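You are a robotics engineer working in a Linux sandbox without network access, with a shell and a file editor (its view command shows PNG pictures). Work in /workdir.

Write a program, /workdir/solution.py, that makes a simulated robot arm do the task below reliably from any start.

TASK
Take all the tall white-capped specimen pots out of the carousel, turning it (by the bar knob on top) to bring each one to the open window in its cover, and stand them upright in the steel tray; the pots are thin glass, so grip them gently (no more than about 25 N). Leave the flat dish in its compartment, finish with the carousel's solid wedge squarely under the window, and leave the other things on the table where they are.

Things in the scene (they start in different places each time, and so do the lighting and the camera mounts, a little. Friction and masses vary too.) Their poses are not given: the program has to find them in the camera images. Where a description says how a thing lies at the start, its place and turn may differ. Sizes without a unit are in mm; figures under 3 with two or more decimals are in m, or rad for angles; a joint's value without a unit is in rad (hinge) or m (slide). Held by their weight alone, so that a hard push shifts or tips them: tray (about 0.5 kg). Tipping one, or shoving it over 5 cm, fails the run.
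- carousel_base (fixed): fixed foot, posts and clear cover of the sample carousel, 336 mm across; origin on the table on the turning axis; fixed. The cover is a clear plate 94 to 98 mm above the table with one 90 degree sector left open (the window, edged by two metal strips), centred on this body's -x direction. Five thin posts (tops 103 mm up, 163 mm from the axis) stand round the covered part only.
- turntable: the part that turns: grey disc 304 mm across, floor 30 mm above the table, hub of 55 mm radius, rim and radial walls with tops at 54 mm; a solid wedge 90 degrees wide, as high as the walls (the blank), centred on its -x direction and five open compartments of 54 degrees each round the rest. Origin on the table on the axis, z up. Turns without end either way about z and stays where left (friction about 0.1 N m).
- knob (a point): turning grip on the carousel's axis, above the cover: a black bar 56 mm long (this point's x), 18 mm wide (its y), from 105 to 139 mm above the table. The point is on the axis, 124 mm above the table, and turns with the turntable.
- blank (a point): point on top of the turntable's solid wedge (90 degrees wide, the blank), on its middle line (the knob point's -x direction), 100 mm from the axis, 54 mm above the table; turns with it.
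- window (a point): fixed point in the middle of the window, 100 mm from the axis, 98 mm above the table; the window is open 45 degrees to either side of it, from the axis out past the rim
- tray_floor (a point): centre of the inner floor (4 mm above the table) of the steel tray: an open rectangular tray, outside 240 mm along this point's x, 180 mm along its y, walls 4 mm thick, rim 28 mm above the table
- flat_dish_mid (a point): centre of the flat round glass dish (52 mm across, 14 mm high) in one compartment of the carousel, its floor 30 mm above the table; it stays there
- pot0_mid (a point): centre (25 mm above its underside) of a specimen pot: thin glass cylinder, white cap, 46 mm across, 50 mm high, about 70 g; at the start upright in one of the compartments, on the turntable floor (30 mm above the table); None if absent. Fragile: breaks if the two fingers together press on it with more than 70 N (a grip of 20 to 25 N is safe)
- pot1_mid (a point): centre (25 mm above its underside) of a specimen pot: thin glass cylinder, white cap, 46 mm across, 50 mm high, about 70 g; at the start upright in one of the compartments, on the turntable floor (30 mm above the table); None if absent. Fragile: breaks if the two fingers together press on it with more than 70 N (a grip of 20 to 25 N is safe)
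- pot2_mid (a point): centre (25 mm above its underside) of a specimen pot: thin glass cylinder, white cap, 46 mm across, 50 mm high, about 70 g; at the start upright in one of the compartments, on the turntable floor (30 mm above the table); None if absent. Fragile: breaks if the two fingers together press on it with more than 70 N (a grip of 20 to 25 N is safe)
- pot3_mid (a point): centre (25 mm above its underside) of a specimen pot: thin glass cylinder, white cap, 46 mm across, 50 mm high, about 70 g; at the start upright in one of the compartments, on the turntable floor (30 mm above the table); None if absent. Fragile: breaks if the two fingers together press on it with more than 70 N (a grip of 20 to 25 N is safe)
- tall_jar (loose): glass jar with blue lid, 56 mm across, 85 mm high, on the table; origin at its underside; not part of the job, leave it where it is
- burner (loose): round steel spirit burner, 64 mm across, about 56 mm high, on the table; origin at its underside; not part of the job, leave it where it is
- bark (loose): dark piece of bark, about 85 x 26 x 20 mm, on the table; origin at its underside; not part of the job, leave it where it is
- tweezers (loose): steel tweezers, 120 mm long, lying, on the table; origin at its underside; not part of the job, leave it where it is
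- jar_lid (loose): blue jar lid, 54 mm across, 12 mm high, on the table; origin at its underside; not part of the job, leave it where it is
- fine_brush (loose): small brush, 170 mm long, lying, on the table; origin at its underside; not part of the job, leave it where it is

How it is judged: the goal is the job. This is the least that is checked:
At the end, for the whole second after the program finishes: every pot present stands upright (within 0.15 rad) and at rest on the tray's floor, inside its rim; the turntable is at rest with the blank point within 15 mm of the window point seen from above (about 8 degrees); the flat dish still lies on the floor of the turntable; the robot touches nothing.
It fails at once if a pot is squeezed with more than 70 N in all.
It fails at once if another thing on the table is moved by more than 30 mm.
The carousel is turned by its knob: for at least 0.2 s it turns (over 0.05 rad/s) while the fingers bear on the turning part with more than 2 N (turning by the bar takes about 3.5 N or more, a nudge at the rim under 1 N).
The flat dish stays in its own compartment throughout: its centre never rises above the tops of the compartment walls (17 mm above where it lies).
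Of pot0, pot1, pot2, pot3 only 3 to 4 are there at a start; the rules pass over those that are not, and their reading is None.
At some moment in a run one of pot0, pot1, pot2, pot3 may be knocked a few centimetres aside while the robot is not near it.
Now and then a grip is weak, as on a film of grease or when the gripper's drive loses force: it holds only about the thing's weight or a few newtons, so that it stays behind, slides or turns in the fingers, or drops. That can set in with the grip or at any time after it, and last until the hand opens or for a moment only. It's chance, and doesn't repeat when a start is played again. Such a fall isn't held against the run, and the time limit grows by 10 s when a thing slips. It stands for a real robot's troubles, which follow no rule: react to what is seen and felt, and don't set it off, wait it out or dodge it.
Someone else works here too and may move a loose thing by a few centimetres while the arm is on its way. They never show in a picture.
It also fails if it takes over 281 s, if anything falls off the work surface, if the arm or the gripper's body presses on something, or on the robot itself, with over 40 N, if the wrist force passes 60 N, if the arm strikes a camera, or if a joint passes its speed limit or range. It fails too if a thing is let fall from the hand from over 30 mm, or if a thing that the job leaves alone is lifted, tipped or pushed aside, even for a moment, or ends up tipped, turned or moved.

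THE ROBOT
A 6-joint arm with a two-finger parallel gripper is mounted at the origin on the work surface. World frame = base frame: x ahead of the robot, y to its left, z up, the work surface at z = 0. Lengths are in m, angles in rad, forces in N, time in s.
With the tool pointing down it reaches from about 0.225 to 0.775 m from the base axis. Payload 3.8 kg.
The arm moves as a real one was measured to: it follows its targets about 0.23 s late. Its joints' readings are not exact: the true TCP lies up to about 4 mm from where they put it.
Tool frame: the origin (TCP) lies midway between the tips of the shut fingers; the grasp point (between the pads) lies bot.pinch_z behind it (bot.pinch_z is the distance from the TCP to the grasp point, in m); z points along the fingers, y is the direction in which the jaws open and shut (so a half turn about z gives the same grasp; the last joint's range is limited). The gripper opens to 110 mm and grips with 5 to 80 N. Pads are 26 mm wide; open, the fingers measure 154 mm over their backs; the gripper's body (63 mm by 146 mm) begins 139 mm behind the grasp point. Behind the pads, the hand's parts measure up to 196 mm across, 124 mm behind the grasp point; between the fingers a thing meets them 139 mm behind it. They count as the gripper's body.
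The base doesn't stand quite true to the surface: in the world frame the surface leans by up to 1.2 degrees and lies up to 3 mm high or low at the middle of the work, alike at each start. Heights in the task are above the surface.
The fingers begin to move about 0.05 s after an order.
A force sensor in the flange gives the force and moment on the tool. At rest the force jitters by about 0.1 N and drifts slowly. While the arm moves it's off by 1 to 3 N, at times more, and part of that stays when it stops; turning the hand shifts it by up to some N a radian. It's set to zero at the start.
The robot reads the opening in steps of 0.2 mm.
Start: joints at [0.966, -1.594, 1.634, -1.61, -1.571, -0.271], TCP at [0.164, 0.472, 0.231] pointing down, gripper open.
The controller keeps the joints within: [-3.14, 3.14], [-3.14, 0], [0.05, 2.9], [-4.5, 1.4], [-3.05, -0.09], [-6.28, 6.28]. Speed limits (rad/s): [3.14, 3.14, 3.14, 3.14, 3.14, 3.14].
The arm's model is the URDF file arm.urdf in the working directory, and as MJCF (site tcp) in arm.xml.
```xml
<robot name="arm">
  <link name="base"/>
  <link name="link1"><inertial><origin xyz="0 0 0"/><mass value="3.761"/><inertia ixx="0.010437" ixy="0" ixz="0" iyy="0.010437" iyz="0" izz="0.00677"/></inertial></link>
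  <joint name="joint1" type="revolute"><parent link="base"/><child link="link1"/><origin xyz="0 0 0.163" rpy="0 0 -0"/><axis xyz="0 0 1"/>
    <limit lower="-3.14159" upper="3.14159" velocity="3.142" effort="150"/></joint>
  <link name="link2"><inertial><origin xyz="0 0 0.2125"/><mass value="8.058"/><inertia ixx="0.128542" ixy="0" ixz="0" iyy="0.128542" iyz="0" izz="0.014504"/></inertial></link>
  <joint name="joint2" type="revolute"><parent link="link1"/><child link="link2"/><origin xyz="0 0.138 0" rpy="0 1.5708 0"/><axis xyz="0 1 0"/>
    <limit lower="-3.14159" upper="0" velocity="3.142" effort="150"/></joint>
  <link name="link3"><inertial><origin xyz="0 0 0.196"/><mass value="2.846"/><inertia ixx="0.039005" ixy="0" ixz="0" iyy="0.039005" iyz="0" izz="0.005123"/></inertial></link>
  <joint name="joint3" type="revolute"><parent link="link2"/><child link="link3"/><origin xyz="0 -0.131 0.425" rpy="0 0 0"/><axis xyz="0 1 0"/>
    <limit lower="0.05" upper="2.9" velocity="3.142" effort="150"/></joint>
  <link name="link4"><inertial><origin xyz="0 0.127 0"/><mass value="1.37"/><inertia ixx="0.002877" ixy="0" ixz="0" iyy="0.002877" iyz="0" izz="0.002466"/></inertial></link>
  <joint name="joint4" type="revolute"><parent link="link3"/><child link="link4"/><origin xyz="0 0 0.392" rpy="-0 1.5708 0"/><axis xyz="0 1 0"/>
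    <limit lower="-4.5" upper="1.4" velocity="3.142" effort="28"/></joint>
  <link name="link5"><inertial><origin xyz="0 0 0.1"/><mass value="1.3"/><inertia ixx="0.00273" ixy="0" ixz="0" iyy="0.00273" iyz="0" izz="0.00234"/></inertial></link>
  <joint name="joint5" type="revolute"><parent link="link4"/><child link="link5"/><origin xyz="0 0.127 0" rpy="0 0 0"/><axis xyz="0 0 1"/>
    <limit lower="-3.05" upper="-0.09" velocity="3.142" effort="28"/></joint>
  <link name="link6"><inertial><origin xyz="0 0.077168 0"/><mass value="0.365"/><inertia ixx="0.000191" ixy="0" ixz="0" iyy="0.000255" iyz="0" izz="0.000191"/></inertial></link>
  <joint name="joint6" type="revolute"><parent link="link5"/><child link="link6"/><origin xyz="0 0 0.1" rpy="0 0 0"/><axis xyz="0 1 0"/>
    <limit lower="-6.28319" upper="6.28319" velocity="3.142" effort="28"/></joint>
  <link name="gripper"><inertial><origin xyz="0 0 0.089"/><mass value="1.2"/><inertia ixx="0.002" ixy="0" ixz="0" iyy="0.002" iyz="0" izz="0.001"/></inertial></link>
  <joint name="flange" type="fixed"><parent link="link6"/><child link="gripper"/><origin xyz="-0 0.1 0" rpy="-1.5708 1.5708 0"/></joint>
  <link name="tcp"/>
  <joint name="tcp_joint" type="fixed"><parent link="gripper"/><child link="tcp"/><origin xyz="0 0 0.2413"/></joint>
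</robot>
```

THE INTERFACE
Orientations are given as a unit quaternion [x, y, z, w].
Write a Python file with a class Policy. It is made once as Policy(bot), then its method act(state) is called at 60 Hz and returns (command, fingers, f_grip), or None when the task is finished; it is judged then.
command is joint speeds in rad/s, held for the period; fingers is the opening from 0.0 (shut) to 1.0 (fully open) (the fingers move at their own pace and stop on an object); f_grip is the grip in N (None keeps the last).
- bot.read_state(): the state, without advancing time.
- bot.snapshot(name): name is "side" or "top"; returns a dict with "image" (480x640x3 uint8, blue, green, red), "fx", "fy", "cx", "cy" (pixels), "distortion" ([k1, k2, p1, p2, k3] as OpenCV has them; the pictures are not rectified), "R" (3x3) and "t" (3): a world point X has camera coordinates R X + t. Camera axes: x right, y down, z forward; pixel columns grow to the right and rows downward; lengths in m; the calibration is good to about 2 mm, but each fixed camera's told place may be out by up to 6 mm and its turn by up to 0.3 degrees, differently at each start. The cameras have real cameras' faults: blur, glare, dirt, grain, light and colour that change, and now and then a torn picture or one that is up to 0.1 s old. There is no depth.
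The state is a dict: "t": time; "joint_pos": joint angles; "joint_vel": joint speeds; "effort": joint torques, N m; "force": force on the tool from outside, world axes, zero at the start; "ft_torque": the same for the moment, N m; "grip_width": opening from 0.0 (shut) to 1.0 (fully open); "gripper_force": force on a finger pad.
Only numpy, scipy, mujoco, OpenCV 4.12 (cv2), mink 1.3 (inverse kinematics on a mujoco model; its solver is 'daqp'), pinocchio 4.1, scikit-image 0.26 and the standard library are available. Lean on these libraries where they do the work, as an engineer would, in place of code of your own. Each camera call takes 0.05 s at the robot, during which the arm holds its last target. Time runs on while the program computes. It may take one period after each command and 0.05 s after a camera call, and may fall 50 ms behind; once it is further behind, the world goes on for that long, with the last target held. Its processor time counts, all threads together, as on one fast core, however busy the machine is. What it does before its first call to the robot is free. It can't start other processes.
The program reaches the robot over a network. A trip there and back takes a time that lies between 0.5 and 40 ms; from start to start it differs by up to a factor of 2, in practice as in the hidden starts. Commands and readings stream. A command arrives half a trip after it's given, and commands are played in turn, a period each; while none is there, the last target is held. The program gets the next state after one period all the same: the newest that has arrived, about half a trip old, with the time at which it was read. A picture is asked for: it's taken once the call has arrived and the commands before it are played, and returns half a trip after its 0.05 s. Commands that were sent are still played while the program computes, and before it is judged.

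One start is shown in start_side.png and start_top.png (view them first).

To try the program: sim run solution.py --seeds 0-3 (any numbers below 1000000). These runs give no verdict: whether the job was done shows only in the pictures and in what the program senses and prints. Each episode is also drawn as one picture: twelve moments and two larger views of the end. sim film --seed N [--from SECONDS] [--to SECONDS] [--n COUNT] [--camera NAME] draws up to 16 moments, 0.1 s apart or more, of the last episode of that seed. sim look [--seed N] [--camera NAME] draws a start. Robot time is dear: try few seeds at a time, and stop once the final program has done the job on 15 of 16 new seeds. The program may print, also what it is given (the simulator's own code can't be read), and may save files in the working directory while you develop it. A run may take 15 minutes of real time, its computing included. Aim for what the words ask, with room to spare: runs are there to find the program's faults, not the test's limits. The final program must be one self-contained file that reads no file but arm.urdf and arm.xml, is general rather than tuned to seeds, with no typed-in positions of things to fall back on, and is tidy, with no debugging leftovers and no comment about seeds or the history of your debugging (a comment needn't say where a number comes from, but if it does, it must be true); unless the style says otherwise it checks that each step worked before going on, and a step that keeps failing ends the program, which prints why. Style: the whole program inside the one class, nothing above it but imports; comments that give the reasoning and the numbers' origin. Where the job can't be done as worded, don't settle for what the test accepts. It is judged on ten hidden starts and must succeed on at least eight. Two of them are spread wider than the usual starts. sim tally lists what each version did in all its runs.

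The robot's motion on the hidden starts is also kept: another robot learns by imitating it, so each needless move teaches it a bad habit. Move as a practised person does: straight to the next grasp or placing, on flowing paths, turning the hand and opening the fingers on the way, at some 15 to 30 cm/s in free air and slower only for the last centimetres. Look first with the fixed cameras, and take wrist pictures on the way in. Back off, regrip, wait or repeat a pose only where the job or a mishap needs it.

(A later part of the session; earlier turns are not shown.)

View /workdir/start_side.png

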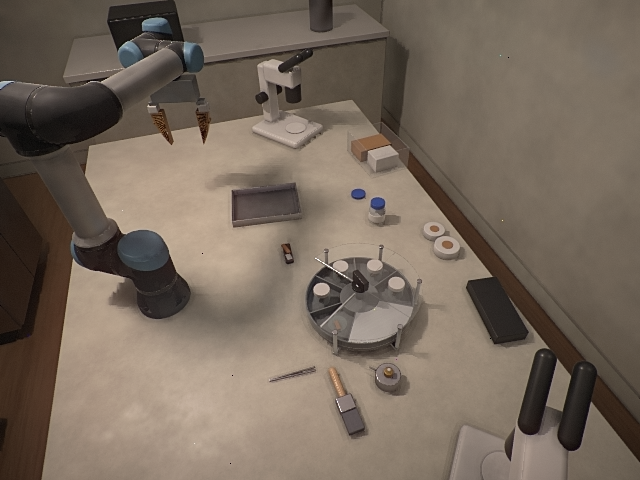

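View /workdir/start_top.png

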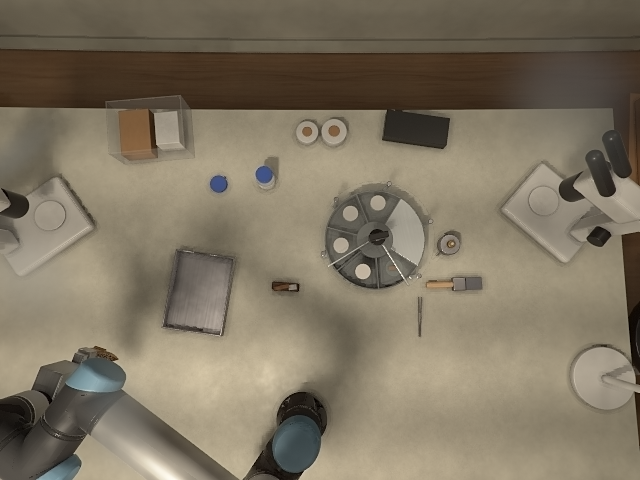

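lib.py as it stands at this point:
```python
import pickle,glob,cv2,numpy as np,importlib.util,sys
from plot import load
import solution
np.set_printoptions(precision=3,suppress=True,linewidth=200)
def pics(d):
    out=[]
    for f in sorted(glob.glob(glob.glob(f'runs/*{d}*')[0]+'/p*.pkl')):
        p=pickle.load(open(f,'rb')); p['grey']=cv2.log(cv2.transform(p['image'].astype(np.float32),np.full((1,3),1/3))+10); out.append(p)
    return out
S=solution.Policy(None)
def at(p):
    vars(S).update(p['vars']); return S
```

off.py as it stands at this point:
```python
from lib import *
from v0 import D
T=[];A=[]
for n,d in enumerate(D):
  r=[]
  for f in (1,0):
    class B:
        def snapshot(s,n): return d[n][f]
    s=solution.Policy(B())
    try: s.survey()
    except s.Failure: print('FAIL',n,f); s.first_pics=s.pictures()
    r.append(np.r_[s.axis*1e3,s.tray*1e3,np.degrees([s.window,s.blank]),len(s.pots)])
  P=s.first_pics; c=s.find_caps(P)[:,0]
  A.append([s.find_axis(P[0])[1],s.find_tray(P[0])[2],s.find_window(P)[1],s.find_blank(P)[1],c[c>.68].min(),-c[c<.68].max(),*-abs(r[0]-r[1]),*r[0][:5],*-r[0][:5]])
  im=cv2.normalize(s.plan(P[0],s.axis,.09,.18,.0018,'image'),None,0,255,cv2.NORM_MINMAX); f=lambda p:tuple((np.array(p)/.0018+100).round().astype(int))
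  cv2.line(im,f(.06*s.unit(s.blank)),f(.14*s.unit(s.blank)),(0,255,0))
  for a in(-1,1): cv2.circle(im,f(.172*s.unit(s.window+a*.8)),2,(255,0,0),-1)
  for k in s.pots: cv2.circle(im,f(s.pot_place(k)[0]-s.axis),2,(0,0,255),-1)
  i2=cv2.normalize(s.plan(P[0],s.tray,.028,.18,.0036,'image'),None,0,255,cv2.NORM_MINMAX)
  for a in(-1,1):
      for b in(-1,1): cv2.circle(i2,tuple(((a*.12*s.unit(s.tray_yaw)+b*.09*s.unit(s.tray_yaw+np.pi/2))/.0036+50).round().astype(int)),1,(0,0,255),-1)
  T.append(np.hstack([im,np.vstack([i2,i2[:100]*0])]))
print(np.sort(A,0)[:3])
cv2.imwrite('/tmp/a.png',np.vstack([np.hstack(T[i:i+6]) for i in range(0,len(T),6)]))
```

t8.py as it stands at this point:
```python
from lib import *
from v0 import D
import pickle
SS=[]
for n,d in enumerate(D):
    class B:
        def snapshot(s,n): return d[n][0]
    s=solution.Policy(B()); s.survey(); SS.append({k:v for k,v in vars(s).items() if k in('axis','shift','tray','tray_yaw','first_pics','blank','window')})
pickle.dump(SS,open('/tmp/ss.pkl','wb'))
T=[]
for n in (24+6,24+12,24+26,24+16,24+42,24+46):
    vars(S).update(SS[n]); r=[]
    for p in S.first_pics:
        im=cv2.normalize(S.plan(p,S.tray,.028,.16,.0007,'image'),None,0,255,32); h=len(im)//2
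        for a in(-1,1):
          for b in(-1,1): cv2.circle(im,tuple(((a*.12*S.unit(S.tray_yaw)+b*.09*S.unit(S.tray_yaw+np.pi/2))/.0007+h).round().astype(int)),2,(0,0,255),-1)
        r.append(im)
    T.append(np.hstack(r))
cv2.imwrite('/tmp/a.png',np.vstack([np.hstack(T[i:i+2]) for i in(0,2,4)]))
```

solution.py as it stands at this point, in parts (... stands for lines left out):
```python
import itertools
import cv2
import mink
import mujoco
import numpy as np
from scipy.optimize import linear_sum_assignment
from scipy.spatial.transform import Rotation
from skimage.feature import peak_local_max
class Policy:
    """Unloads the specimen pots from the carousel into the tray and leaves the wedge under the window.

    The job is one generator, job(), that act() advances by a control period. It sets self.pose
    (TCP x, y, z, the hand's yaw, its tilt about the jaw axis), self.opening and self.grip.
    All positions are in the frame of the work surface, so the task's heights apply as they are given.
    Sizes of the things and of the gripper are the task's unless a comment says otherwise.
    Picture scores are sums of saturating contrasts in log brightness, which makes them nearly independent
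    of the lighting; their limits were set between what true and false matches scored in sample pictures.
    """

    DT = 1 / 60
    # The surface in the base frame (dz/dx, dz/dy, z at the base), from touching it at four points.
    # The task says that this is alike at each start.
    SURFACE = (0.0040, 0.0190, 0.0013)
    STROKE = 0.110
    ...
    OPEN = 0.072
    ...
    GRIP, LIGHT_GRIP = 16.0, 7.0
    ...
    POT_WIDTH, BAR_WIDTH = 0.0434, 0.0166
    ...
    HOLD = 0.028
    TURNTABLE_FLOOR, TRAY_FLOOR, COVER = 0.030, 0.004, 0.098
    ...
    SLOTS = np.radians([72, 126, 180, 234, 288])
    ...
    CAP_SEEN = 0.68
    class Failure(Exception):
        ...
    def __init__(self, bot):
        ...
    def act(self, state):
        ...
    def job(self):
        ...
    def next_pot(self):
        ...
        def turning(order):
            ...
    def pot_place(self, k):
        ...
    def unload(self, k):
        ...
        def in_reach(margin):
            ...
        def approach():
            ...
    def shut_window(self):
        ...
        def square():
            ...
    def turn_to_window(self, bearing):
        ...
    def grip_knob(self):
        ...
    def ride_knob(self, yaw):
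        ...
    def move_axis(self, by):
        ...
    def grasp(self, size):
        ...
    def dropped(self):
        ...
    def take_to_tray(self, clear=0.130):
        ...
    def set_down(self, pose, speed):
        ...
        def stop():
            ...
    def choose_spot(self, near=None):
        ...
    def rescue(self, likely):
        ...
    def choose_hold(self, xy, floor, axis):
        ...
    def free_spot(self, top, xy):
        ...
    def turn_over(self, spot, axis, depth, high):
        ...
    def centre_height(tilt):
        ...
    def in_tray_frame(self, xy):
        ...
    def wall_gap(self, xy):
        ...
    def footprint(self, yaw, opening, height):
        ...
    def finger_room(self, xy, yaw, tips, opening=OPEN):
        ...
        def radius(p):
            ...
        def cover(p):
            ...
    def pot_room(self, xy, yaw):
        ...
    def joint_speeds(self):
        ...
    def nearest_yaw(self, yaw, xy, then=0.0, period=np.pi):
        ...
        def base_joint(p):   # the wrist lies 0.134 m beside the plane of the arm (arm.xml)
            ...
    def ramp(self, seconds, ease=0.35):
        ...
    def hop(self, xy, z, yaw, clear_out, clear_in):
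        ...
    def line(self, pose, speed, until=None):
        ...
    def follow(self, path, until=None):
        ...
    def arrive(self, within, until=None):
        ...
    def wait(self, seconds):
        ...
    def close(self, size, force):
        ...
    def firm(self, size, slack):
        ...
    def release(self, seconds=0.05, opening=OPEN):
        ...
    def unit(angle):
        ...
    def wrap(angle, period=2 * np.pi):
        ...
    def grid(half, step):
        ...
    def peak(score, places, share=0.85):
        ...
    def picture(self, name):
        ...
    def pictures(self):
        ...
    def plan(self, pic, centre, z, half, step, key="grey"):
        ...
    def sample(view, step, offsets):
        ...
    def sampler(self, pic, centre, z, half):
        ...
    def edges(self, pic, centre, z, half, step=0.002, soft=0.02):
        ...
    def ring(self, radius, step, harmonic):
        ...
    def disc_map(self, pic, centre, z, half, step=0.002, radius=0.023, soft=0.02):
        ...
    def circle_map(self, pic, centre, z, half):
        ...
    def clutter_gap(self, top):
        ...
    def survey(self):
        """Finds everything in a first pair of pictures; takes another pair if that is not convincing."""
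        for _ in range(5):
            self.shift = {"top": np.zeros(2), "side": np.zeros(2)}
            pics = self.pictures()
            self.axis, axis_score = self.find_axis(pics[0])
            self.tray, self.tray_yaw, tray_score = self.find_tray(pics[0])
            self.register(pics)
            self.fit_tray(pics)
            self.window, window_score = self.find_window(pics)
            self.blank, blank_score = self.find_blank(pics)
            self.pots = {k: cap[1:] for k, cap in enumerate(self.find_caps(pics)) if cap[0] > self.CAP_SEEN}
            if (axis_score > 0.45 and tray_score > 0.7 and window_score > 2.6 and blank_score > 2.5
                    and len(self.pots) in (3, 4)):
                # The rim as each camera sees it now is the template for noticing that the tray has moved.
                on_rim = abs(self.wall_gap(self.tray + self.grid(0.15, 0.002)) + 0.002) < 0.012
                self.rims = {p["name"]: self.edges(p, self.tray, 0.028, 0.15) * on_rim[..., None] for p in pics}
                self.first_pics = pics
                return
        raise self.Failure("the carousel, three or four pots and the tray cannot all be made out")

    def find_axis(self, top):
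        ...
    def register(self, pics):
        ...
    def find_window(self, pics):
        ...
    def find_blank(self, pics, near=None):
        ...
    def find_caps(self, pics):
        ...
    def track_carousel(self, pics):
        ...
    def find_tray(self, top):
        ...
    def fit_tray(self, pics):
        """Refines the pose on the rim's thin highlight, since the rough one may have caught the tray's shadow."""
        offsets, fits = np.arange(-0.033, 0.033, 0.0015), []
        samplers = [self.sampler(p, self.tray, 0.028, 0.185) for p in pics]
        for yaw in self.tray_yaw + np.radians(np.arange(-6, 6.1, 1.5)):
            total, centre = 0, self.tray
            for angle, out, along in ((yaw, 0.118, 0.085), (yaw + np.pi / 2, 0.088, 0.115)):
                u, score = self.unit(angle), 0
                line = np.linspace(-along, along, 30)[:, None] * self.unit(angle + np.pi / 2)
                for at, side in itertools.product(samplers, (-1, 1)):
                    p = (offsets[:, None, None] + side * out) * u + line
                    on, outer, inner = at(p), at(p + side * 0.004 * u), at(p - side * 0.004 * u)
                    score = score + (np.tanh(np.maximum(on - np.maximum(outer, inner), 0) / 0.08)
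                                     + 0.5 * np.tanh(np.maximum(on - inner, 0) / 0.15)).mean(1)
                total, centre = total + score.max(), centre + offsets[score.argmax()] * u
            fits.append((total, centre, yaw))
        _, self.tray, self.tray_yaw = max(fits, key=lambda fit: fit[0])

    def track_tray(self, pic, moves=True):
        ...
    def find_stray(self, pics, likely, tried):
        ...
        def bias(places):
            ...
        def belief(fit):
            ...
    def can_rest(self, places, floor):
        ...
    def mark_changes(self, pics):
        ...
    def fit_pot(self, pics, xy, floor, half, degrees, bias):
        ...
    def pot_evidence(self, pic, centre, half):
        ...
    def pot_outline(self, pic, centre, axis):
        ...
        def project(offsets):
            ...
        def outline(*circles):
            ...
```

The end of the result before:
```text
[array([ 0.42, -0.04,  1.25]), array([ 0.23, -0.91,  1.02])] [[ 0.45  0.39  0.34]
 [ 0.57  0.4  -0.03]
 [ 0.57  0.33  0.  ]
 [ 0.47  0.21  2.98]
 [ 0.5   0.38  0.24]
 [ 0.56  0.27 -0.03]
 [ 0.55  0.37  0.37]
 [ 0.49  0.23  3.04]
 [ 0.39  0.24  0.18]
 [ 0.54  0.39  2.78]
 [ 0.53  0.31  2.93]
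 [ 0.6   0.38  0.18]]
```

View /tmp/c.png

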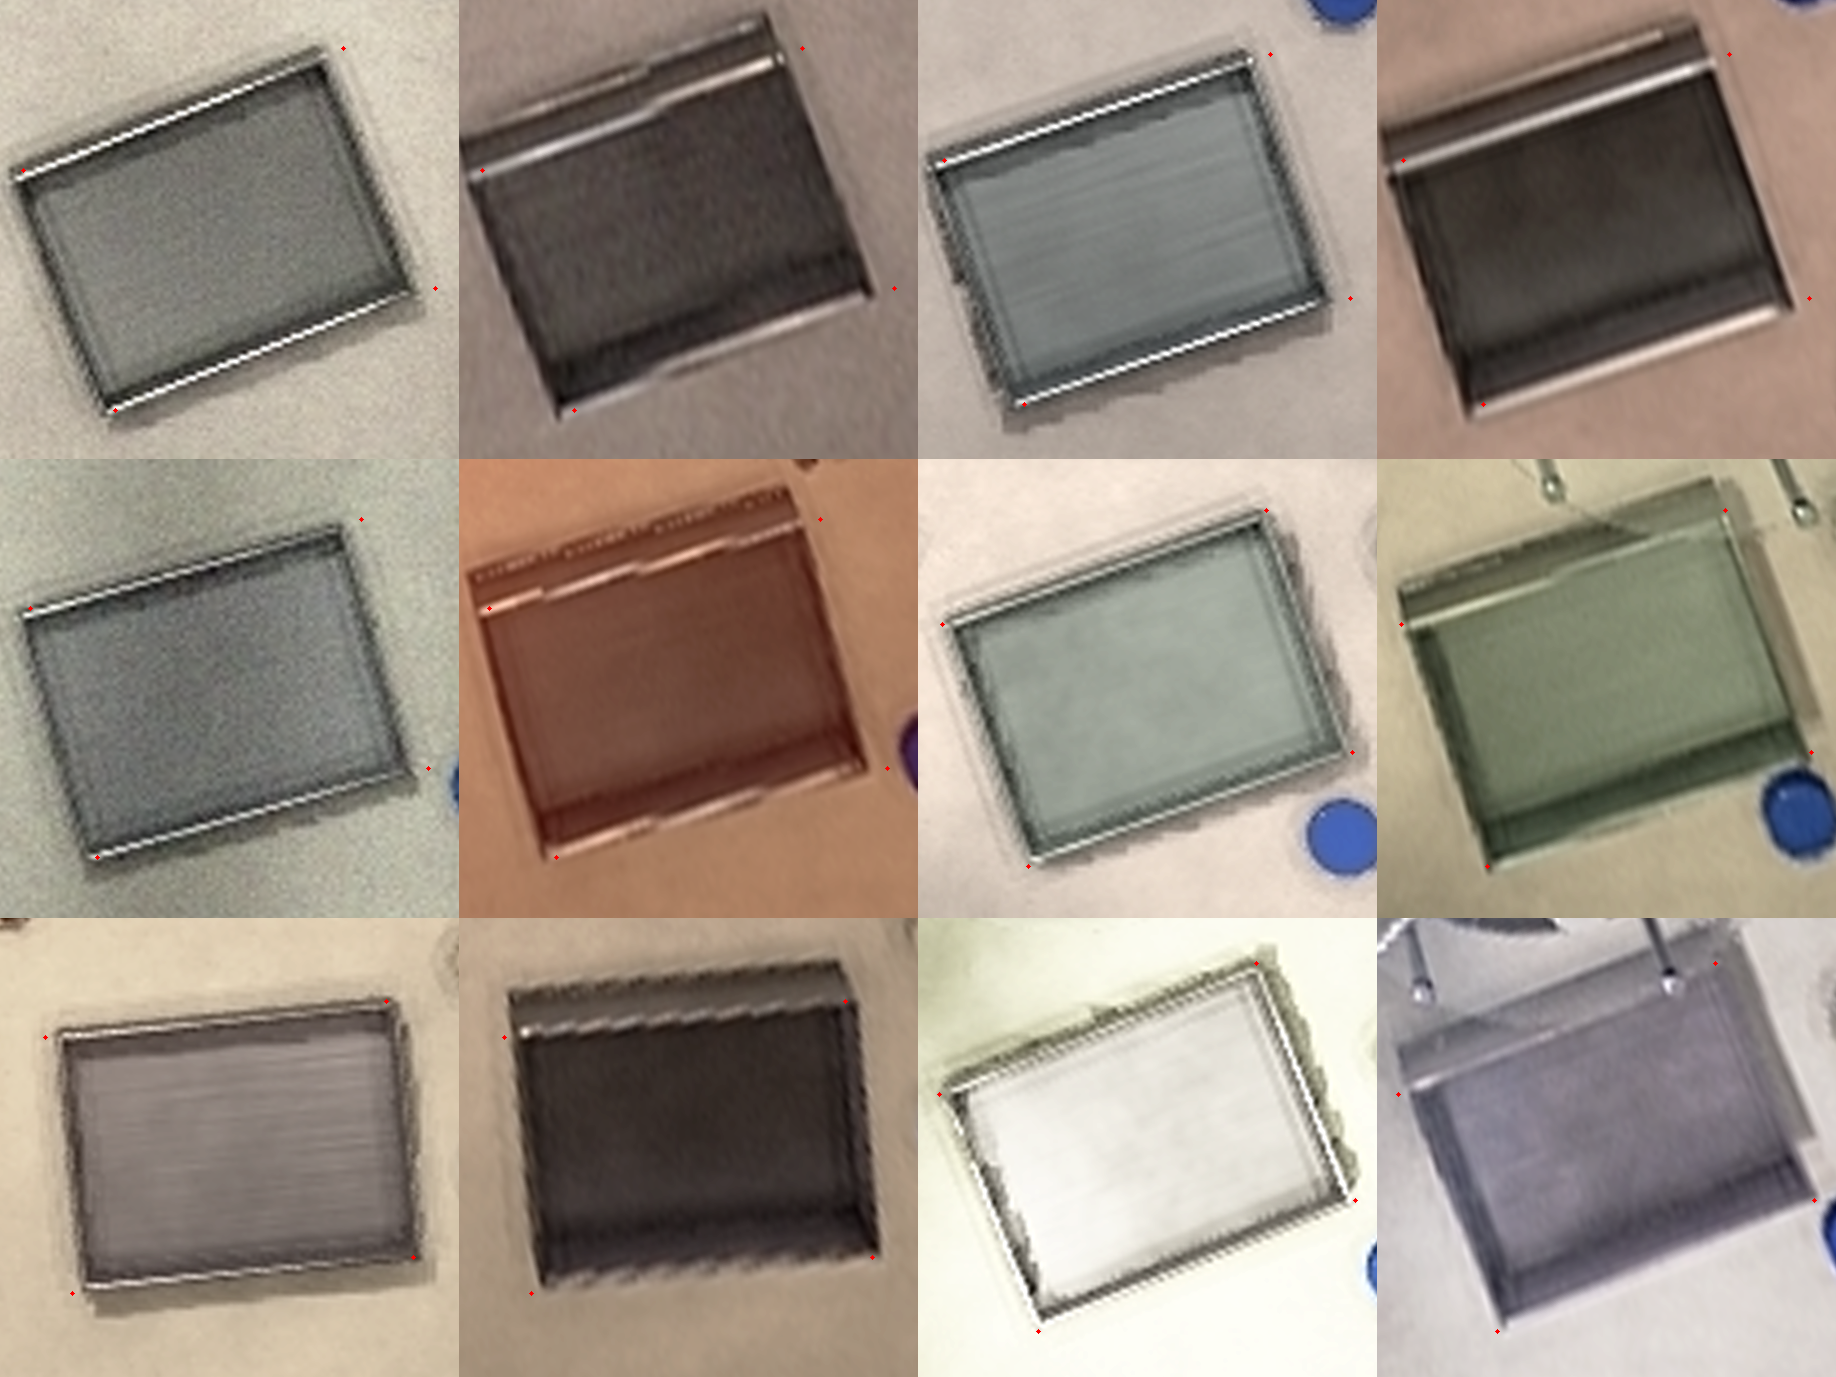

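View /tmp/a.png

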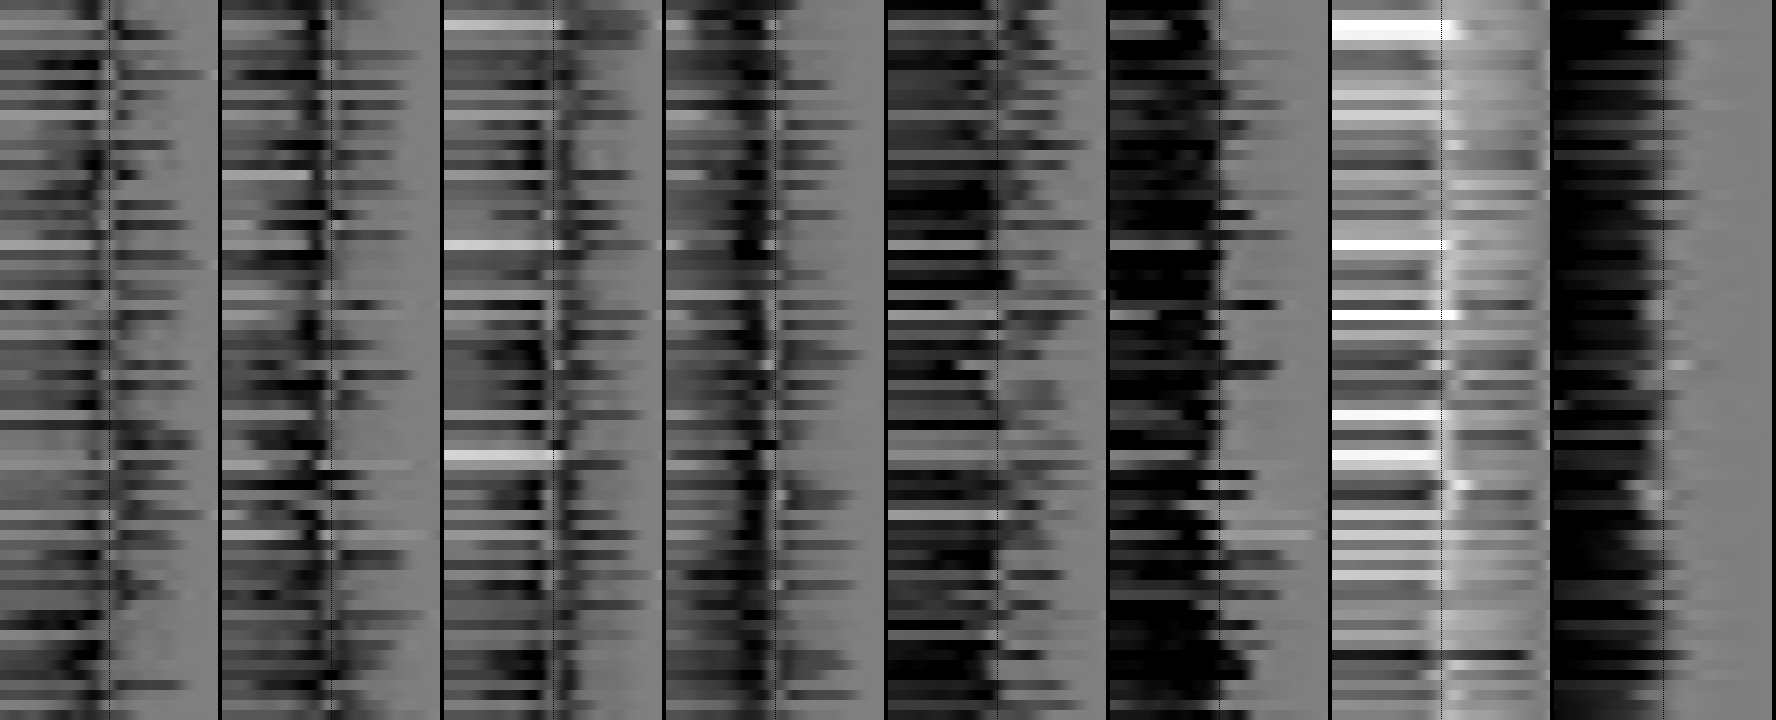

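```bash
cd /workdir && cat > t10.py <<'E'
from lib import *
import pickle,itertools
SS=pickle.load(open('/tmp/ss.pkl','rb'))
def fit(self,pics):
        offsets, fits = np.arange(-0.033, 0.033, 0.0015), []
        samplers = [self.sampler(p, self.tray, 0.028, 0.185) for p in pics]
        for yaw in self.tray_yaw + np.radians(np.arange(-6, 6.1, 1.5)):
            total, centre = 0, self.tray
            for angle, out, along in ((yaw, 0.118, 0.085), (yaw + np.pi / 2, 0.088, 0.115)):
                u, score = self.unit(angle), 0
                line = np.linspace(-along, along, 30)[:, None] * self.unit(angle + np.pi / 2)
                for at, side in itertools.product(samplers, (-1, 1)):
                    p = (offsets[:, None, None] + side * out) * u + line
                    floor, wall, on, outer = (at(p + side * d * u) for d in (-0.018,-0.004,0,0.004))
                    score = score + (np.tanh(np.maximum(on - np.maximum(outer, wall), 0) / 0.08)
                                     + 0.5 * np.tanh((on - wall) / 0.15)+0.7*np.tanh((floor-wall)/.15)).mean(1)
                total, centre = total + score.max(), centre + offsets[score.argmax()] * u
            fits.append((total, centre, yaw))
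        _, self.tray, self.tray_yaw = max(fits, key=lambda fit: fit[0])
T=[]
for n,d in enumerate(SS):
    vars(S).update(d); fit(S,S.first_pics)
    e=S.in_tray_frame(d['tray'])*1e3
    if abs(e).max()>3 or abs(S.tray_yaw-d['tray_yaw'])>.03: print(n,e,np.degrees(S.tray_yaw-d['tray_yaw']))
    p=S.first_pics[0]
    im=cv2.normalize(S.plan(p,S.tray,.028,.16,.0007,'image'),None,0,255,32); h=len(im)//2
    im=cv2.warpAffine(im,cv2.getRotationMatrix2D((h,h),np.degrees(S.tray_yaw),1),im.shape[:2])
    for a in(-1,1):
        for b in(-1,1): cv2.circle(im,(int(h+a*.12/.0007),int(h+b*.09/.0007)),5,(0,0,255),-1)
    T.append(cv2.resize(im[h-155:h+155,h-200:h+200],None,fx=.55,fy=.55,interpolation=cv2.INTER_AREA))
cv2.imwrite('/tmp/a.png',np.vstack([np.hstack(T[i:i+9]) for i in range(0,72,9)]))
E
python t10.py
```

View /tmp/a.png

```text
2 [ 0.  16.5] 0.0
3 [ -0.  -13.5] 0.0
9 [ -0. -18.] 0.0
11 [15. -0.] 0.0
21 [-7.5 -0. ] 0.0
24 [  0. -15.] 0.0
30 [-13.5  -0. ] 0.0
31 [-0.  16.5] 0.0
36 [-10.5  -1.5] 0.0
41 [  0. -15.] 0.0
45 [ -0.  -16.5] 0.0
46 [ 0. 15.] 0.0
49 [7.5 1.5] 1.5000000000000084
50 [-12.  -0.] 0.0
51 [ 0.  16.5] 0.0
57 [-0. 15.] 0.0
59 [-10.5  -0. ] 0.0
60 [0.  7.5] 0.0
62 [-6.  -1.5] 0.0
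66 [ 7.5 -0. ] 0.0
67 [ 6. -0.] 0.0
```

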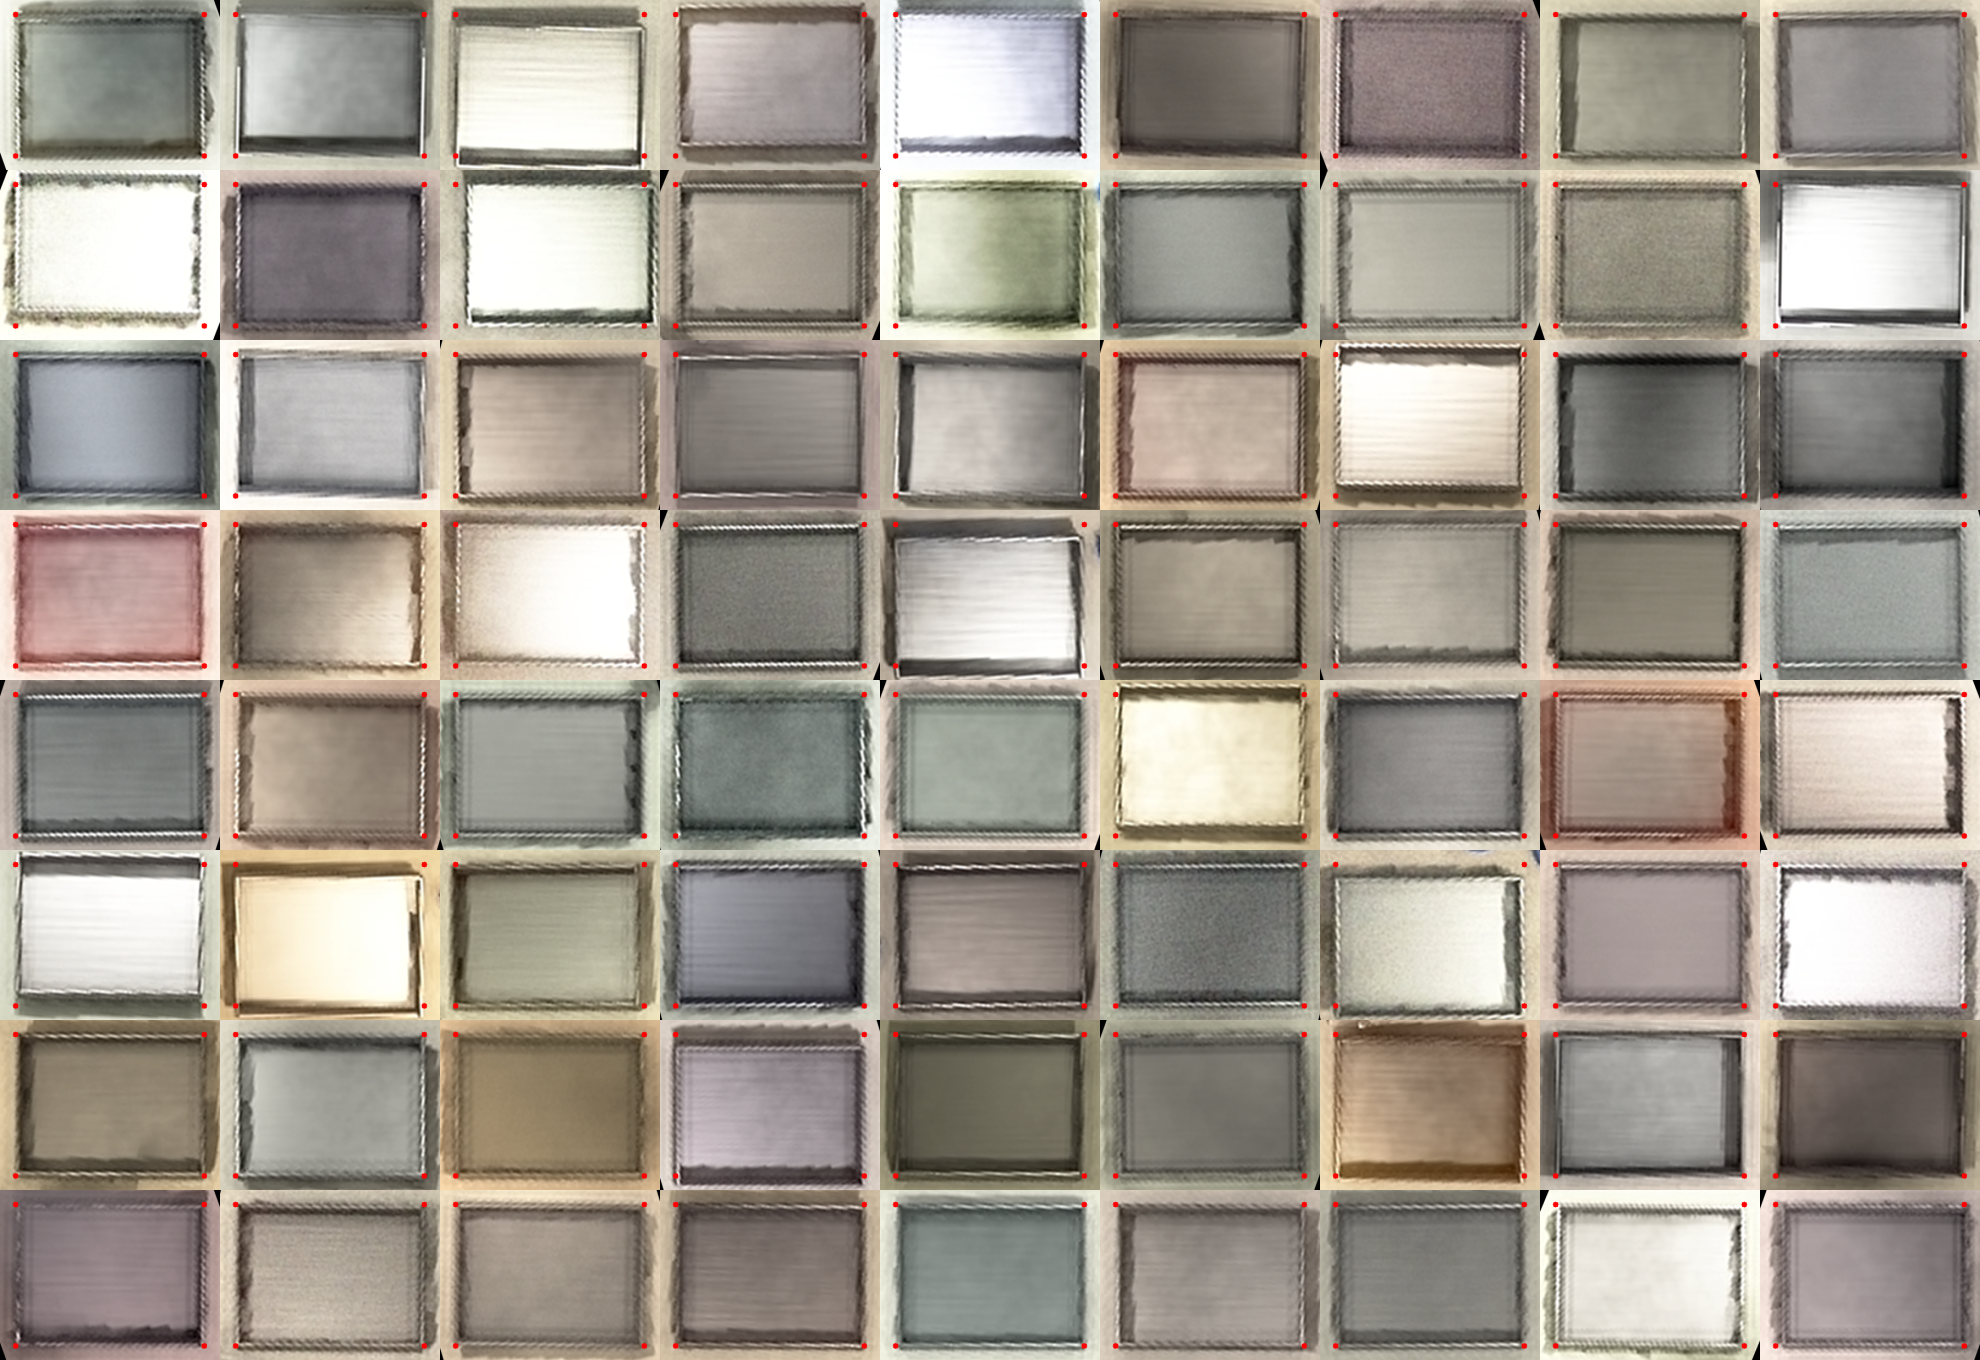

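```bash
cd /workdir && cat > t11.py <<'E'
from lib import *
import pickle,itertools
SS=pickle.load(open('/tmp/ss.pkl','rb'))
truth={21:(7.5,0),30:(13.5,0),36:(10.5,1.5),49:(-7.5,0),50:(12,0),59:(10.5,0),62:(6,1.5),66:(-7.5,0),67:(-6,0)}
offsets=np.arange(-0.033, 0.033, 0.0015)
DATA=[]
for n,d in enumerate(SS):
    vars(S).update(d); sm=[S.sampler(p,S.tray,.028,.185) for p in S.first_pics]; r=[]
    for angle,out,along in ((S.tray_yaw,.118,.085),(S.tray_yaw+np.pi/2,.088,.115)):
        u=S.unit(angle); line=np.linspace(-along,along,30)[:,None]*S.unit(angle+np.pi/2)
        r.append([[[at((offsets[:,None,None]+side*(out+k))*u+line) for k in(-.004,0,.004)] for side in(-1,1)] for at in sm])
    DATA.append(r)
DATA=np.array(DATA) # n,axis,cam,side,k,off,pt
i,o,e=DATA[:,:,:,:,0],DATA[:,:,:,:,1],DATA[:,:,:,:,2]
tr=np.array([truth.get(n,(0,0)) for n in range(72)])
R=np.tanh(np.maximum(o-np.maximum(i,e),0)/.08).mean(-1)
def ev(name,sc):
    err=offsets[sc.argmax(-1)]*1e3-tr
    far=abs(offsets*1e3-tr[...,None])>7
    m=np.where(far,-9,sc).max(-1)-np.where(far,sc,-9).max(-1)
    print(name,[(int(a),int(b),round(float(err[a,b]))) for a,b in np.argwhere(abs(err)>4.6)],np.sort(m.ravel())[:6].round(2))
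for w in(.5,1):
  for s in(.15,.3):
    P=np.tanh(np.maximum(o-i,0)/s).mean(-1); Q=np.tanh((o-i)/s).mean(-1); E=np.tanh((np.maximum(o,e)-i)/s).mean(-1)
    for nm,X in(('P',P),('Q',Q),('E',E)):
        a=R+w*X
        ev(f'{nm}{w} {s} sum',a.sum((2,3))); ev(f'{nm}{w} {s} min',a.sum(2).min(2)*2); ev(f'{nm}{w} {s} both',a.sum(2).min(2)+a.sum((2,3))/2)
E
python t11.py
```

```text
P0.5 0.15 sum [(21, 0, -7), (30, 0, -13), (36, 0, 15), (49, 0, 8), (50, 0, 12), (59, 0, -10), (62, 0, -6), (66, 0, 8), (67, 0, 6)] [-0.24 -0.2  -0.11 -0.07 -0.06 -0.04]
P0.5 0.15 min [(15, 0, -12), (20, 1, 6), (49, 0, 8), (53, 1, 14), (66, 0, 6), (67, 0, 6)] [-0.29 -0.06 -0.02  0.14  0.16  0.19]
P0.5 0.15 both [(15, 0, -12), (49, 0, 8), (66, 0, 6), (67, 0, 6)] [-0.07 -0.06  0.08  0.09  0.1   0.14]
Q0.5 0.15 sum [(30, 0, -13), (36, 0, 15), (62, 0, -6), (66, 0, 8), (67, 0, 6)] [-0.26 -0.03 -0.03  0.02  0.05  0.06]
Q0.5 0.15 min [(2, 0, 8), (11, 0, -15), (15, 0, -12), (17, 1, -24), (51, 1, -21), (53, 1, 27), (71, 0, 9)] [-0.42 -0.42 -0.22 -0.12 -0.12 -0.02]
Q0.5 0.15 both [(2, 0, 8), (15, 0, -12)] [-0.13 -0.07  0.05  0.07  0.13  0.22]
E0.5 0.15 sum [(48, 0, -7)] [-0.13  0.07  0.09  0.19  0.21  0.3 ]
E0.5 0.15 min [(2, 0, 8), (11, 0, -13), (11, 1, -24), (15, 0, -12), (17, 1, -24), (48, 0, -7), (51, 1, -21), (53, 1, 27)] [-0.5  -0.49 -0.44 -0.36 -0.23 -0.18]
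E0.5 0.15 both [(2, 0, 8), (48, 0, -7)] [-0.44 -0.22  0.01  0.14  0.17  0.19]
P0.5 0.3 sum [(21, 0, -7), (30, 0, -13), (36, 0, 15), (50, 0, 12), (59, 0, -10), (66, 0, 8), (67, 0, 6)] [-0.25 -0.22 -0.19 -0.17 -0.09 -0.06]
P0.5 0.3 min [(15, 0, -12), (20, 1, 6), (66, 0, 6), (67, 0, 6)] [-0.11  0.02  0.06  0.08  0.09  0.1 ]
P0.5 0.3 both [(27, 0, 8), (66, 0, 6), (67, 0, 6)] [-0.    0.01  0.04  0.05  0.05  0.06]
Q0.5 0.3 sum [(30, 0, -13), (36, 0, 15), (50, 0, 12), (59, 0, -10), (66, 0, 8), (67, 0, 6)] [-0.27 -0.19 -0.17 -0.1  -0.07  0.07]
Q0.5 0.3 min [(2, 0, 8), (15, 0, -12), (20, 1, 6), (53, 1, -9), (71, 0, 9)] [-0.31 -0.18 -0.05 -0.02  0.05  0.08]
Q0.5 0.3 both [(66, 0, 6), (67, 0, 6)] [0.01 0.03 0.04 0.09 0.09 0.1 ]
E0.5 0.3 sum [(48, 0, -7)] [-0.04  0.09  0.12  0.22  0.23  0.24]
E0.5 0.3 min [(2, 0, 8), (11, 0, -13), (15, 0, -12), (48, 0, -7), (53, 1, 14)] [-0.33 -0.25 -0.24 -0.17 -0.14  0.  ]
E0.5 0.3 both [(48, 0, -7)] [-0.26  0.12  0.13  0.2   0.23  0.25]
P1 0.15 sum [(47, 0, -9), (66, 0, 8), (67, 0, 6)] [-0.04 -0.03  0.07  0.11  0.11  0.28]
P1 0.15 min [(15, 0, -9), (20, 1, 6), (37, 1, 8), (53, 1, 14)] [-0.35 -0.31 -0.15  0.05  0.07  0.11]
P1 0.15 both [(37, 1, 8), (67, 0, 6)] [-0.13  0.09  0.2   0.27  0.43  0.45]
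Q1 0.15 sum [] [0.1  0.18 0.27 0.27 0.34 0.36]
Q1 0.15 min [(2, 0, 8), (2, 1, -16), (11, 0, -15), (11, 1, -24), (17, 1, -24), (24, 1, -7), (31, 0, 8), (37, 1, 9), (51, 1, -21), (53, 1, 27), (60, 1, -28), (71, 0, 9)] [-0.84 -0.7  -0.6  -0.55 -0.51 -0.5 ]
Q1 0.15 both [(2, 0, 8), (37, 1, 9), (71, 0, 9)] [-0.62 -0.21 -0.04  0.02  0.31  0.31]
E1 0.15 sum [(37, 1, 9), (48, 0, -7), (71, 0, 8)] [-0.32 -0.11 -0.09  0.4   0.42  0.49]
E1 0.15 min [(2, 0, 8), (2, 1, -16), (11, 0, -13), (11, 1, -24), (17, 1, -24), (24, 1, 17), (31, 0, 6), (37, 1, 8), (41, 1, 26), (48, 0, -7), (51, 1, -21), (53, 1, 27), (71, 0, 8)] [-0.94 -0.9  -0.79 -0.78 -0.74 -0.58]
E1 0.15 both [(2, 0, 8), (11, 0, -13), (37, 1, 8), (48, 0, -7), (53, 1, 27), (71, 0, 8)] [-0.64 -0.64 -0.25 -0.13 -0.08 -0.05]
P1 0.3 sum [(47, 0, -9), (66, 0, 8), (67, 0, 6)] [-0.19 -0.05  0.13  0.17  0.25  0.3 ]
P1 0.3 min [(20, 1, 6), (37, 1, 8), (49, 0, 8), (53, 1, 14)] [-0.17 -0.12 -0.04  0.15  0.23  0.26]
P1 0.3 both [(37, 1, 8), (67, 0, 6)] [-0.01  0.05  0.11  0.12  0.22  0.29]
Q1 0.3 sum [(47, 0, -9), (66, 0, 8), (71, 0, 9)] [-0.12 -0.11 -0.04  0.26  0.28  0.47]
Q1 0.3 min [(2, 0, 8), (11, 0, -15), (11, 1, -24), (17, 1, -24), (51, 1, -21), (53, 1, 27), (71, 0, 9)] [-0.51 -0.43 -0.34 -0.25 -0.19 -0.02]
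Q1 0.3 both [(2, 0, 8), (71, 0, 9)] [-0.22 -0.15  0.18  0.22  0.32  0.38]
E1 0.3 sum [(37, 1, 9), (47, 0, -9), (48, 0, -7), (71, 0, 8)] [-0.12 -0.06 -0.02 -0.    0.7   0.73]
E1 0.3 min [(2, 0, 8), (11, 0, -13), (11, 1, -24), (17, 1, -24), (20, 1, 8), (37, 1, 8), (41, 1, 26), (48, 0, -7), (51, 1, -21), (53, 1, 14)] [-0.67 -0.58 -0.5  -0.37 -0.36 -0.3 ]
E1 0.3 both [(2, 0, 8), (37, 1, 9), (48, 0, -7)] [-0.25 -0.09 -0.06  0.01  0.1   0.13]
```

```bash
cd /workdir && python - <<'E'
s=open('solution.py').read()
old='''                    score = score + (np.tanh(np.maximum(on - np.maximum(outer, inner), 0) / 0.08)
                                     + 0.5 * np.tanh(np.maximum(on - inner, 0) / 0.15)).mean(1)
'''
new='''                    score = score + (np.tanh(np.maximum(on - np.maximum(outer, inner), 0) / 0.08)
                                     + np.tanh((on - inner) / 0.15)).mean(1)
'''
assert old in s
s=s.replace(old,new)
s=s.replace('''"""Refines the pose on the rim's thin highlight, since the rough one may have caught the tray's shadow."""''','''"""Refines the pose, which may have caught the tray's shadow, on the rim's highlight and the dark inner wall."""''')
s=s.replace("window_score > 2.6 and blank_score > 2.5","window_score > 2.0 and blank_score > 2.0")
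s=s.replace('''of the lighting; their limits were set between what true and false matches scored in sample pictures.''','''of the lighting; their limits lie below what true matches scored in sample pictures.''')
open('solution.py','w').write(s)
E
python off.py; python t8.py; cat harness.txt drop.txt
```

View /tmp/a.png

```text
[[   0.625    0.912    2.641    2.524    0.806   -0.528   -0.403   -0.396   -9.006   -1.164   -1.      -1.      -0.     467.539 -290.693  363.186  157.63   152.    -628.756  -26.2   -640.031
  -418.68  -208.   ]
 [   0.637    1.011    2.865    2.793    0.808   -0.524   -0.398   -0.38    -1.432   -1.126   -1.      -0.      -0.     477.174 -261.581  364.947  157.83   152.    -613.984  -13.573 -631.317
  -406.52  -208.   ]
 [   0.751    1.036    2.904    2.855    0.836   -0.502   -0.39    -0.236   -1.122   -1.054   -1.      -0.      -0.     489.517 -249.828  381.513  171.194  154.    -610.667  -10.441 -616.055
  -395.052 -208.   ]]


import pickle as _pk, time as _tm, os as _os
_Base = Policy
class Policy(_Base):
    def __init__(s, bot):
        super().__init__(bot)
        s._dir = f'runs/r{_tm.time_ns()//1000000%100000000}_{_os.getpid()}'; _os.makedirs(s._dir); s._n = 0
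        s._f = open(s._dir + '/log.bin', 'wb', buffering=0); print('DIR', s._dir)
        np.set_printoptions(precision=4, suppress=True, linewidth=200)
    def picture(s, name):
        p = super().picture(name); s._n += 1
        d = {k: v for k, v in p.items() if k not in ('grey',)}
        d['time'] = s.state['t']; d['q'] = s.state['joint_pos']
        d['vars'] = {k: v for k, v in vars(s).items() if k in ('axis','shift','blank','window','tray','tray_yaw','placed','pose','here','pots')}
        _pk.dump(d, open(f'{s._dir}/p{s._n:03d}.pkl', 'wb'))
        return p
    def act(s, st):
        r = super().act(st)
        s._f.write(np.r_[st['t'], s.pose[:4], s.here, s.heading, s.force, st['ft_torque'], s.width, st['gripper_force'], s.opening, st['joint_pos']].astype('f8').tobytes())
        return r
    def survey(s):
        super().survey(); print('SURVEY', s.axis, s.shift, np.degrees([s.window, s.blank]), list(s.pots), s.tray, s._n)
    def track_tray(s, pic, moves=True):
        t, p = s.tray.copy(), s.placed.copy(); r = super().track_tray(pic, moves)
        print('tray %.1f' % s.state['t'], pic['name'], ((s.tray - t) * 1e3).round(), (np.linalg.norm(s.placed - p, axis=1) * 1e3).round(), r.round(2)); return r
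    def track_carousel(s, pics):
        b = s.blank; r = super().track_carousel(pics)
        print('car %.1f' % s.state['t'], len(pics), np.degrees(s.wrap(s.blank - b)).round(1), r * 1, list(s.pots), np.degrees(s.wrap(s.blank - s.window)).round(1)); return r
    def find_stray(s, pics, *a):
        r = super().find_stray(pics, *a); print('STRAY %.1f' % s.state['t'], r); return r
    def choose_hold(s, *a):
        r = super().choose_hold(*a); print('HOLD', r); return r
    def free_spot(s, *a):
        r = super().free_spot(*a); print('SPOT', r); return r
_B2 = Policy
class Policy(_B2):
    _n2 = 0; _at = None
    def act(s, st):
        r = super().act(st)
        if r is None: return r
        if s._at is None: s._at = np.random.default_rng().uniform(0, 1)
        if s._n2 == 0 and 0.04 < s.width < 0.046 and st['gripper_force'] > 10 and s.here[1] - s.axis[1] > s._at*(s.tray[1]-s.axis[1]-.05) and s.here[2] > .1:
            s._n2 = 1; print('STAGED DROP', st['t'], s.here)
        if 0 < s._n2 < 10:
            s._n2 += 1; return r[0], 0.049 / .11, r[2]
        return r
```

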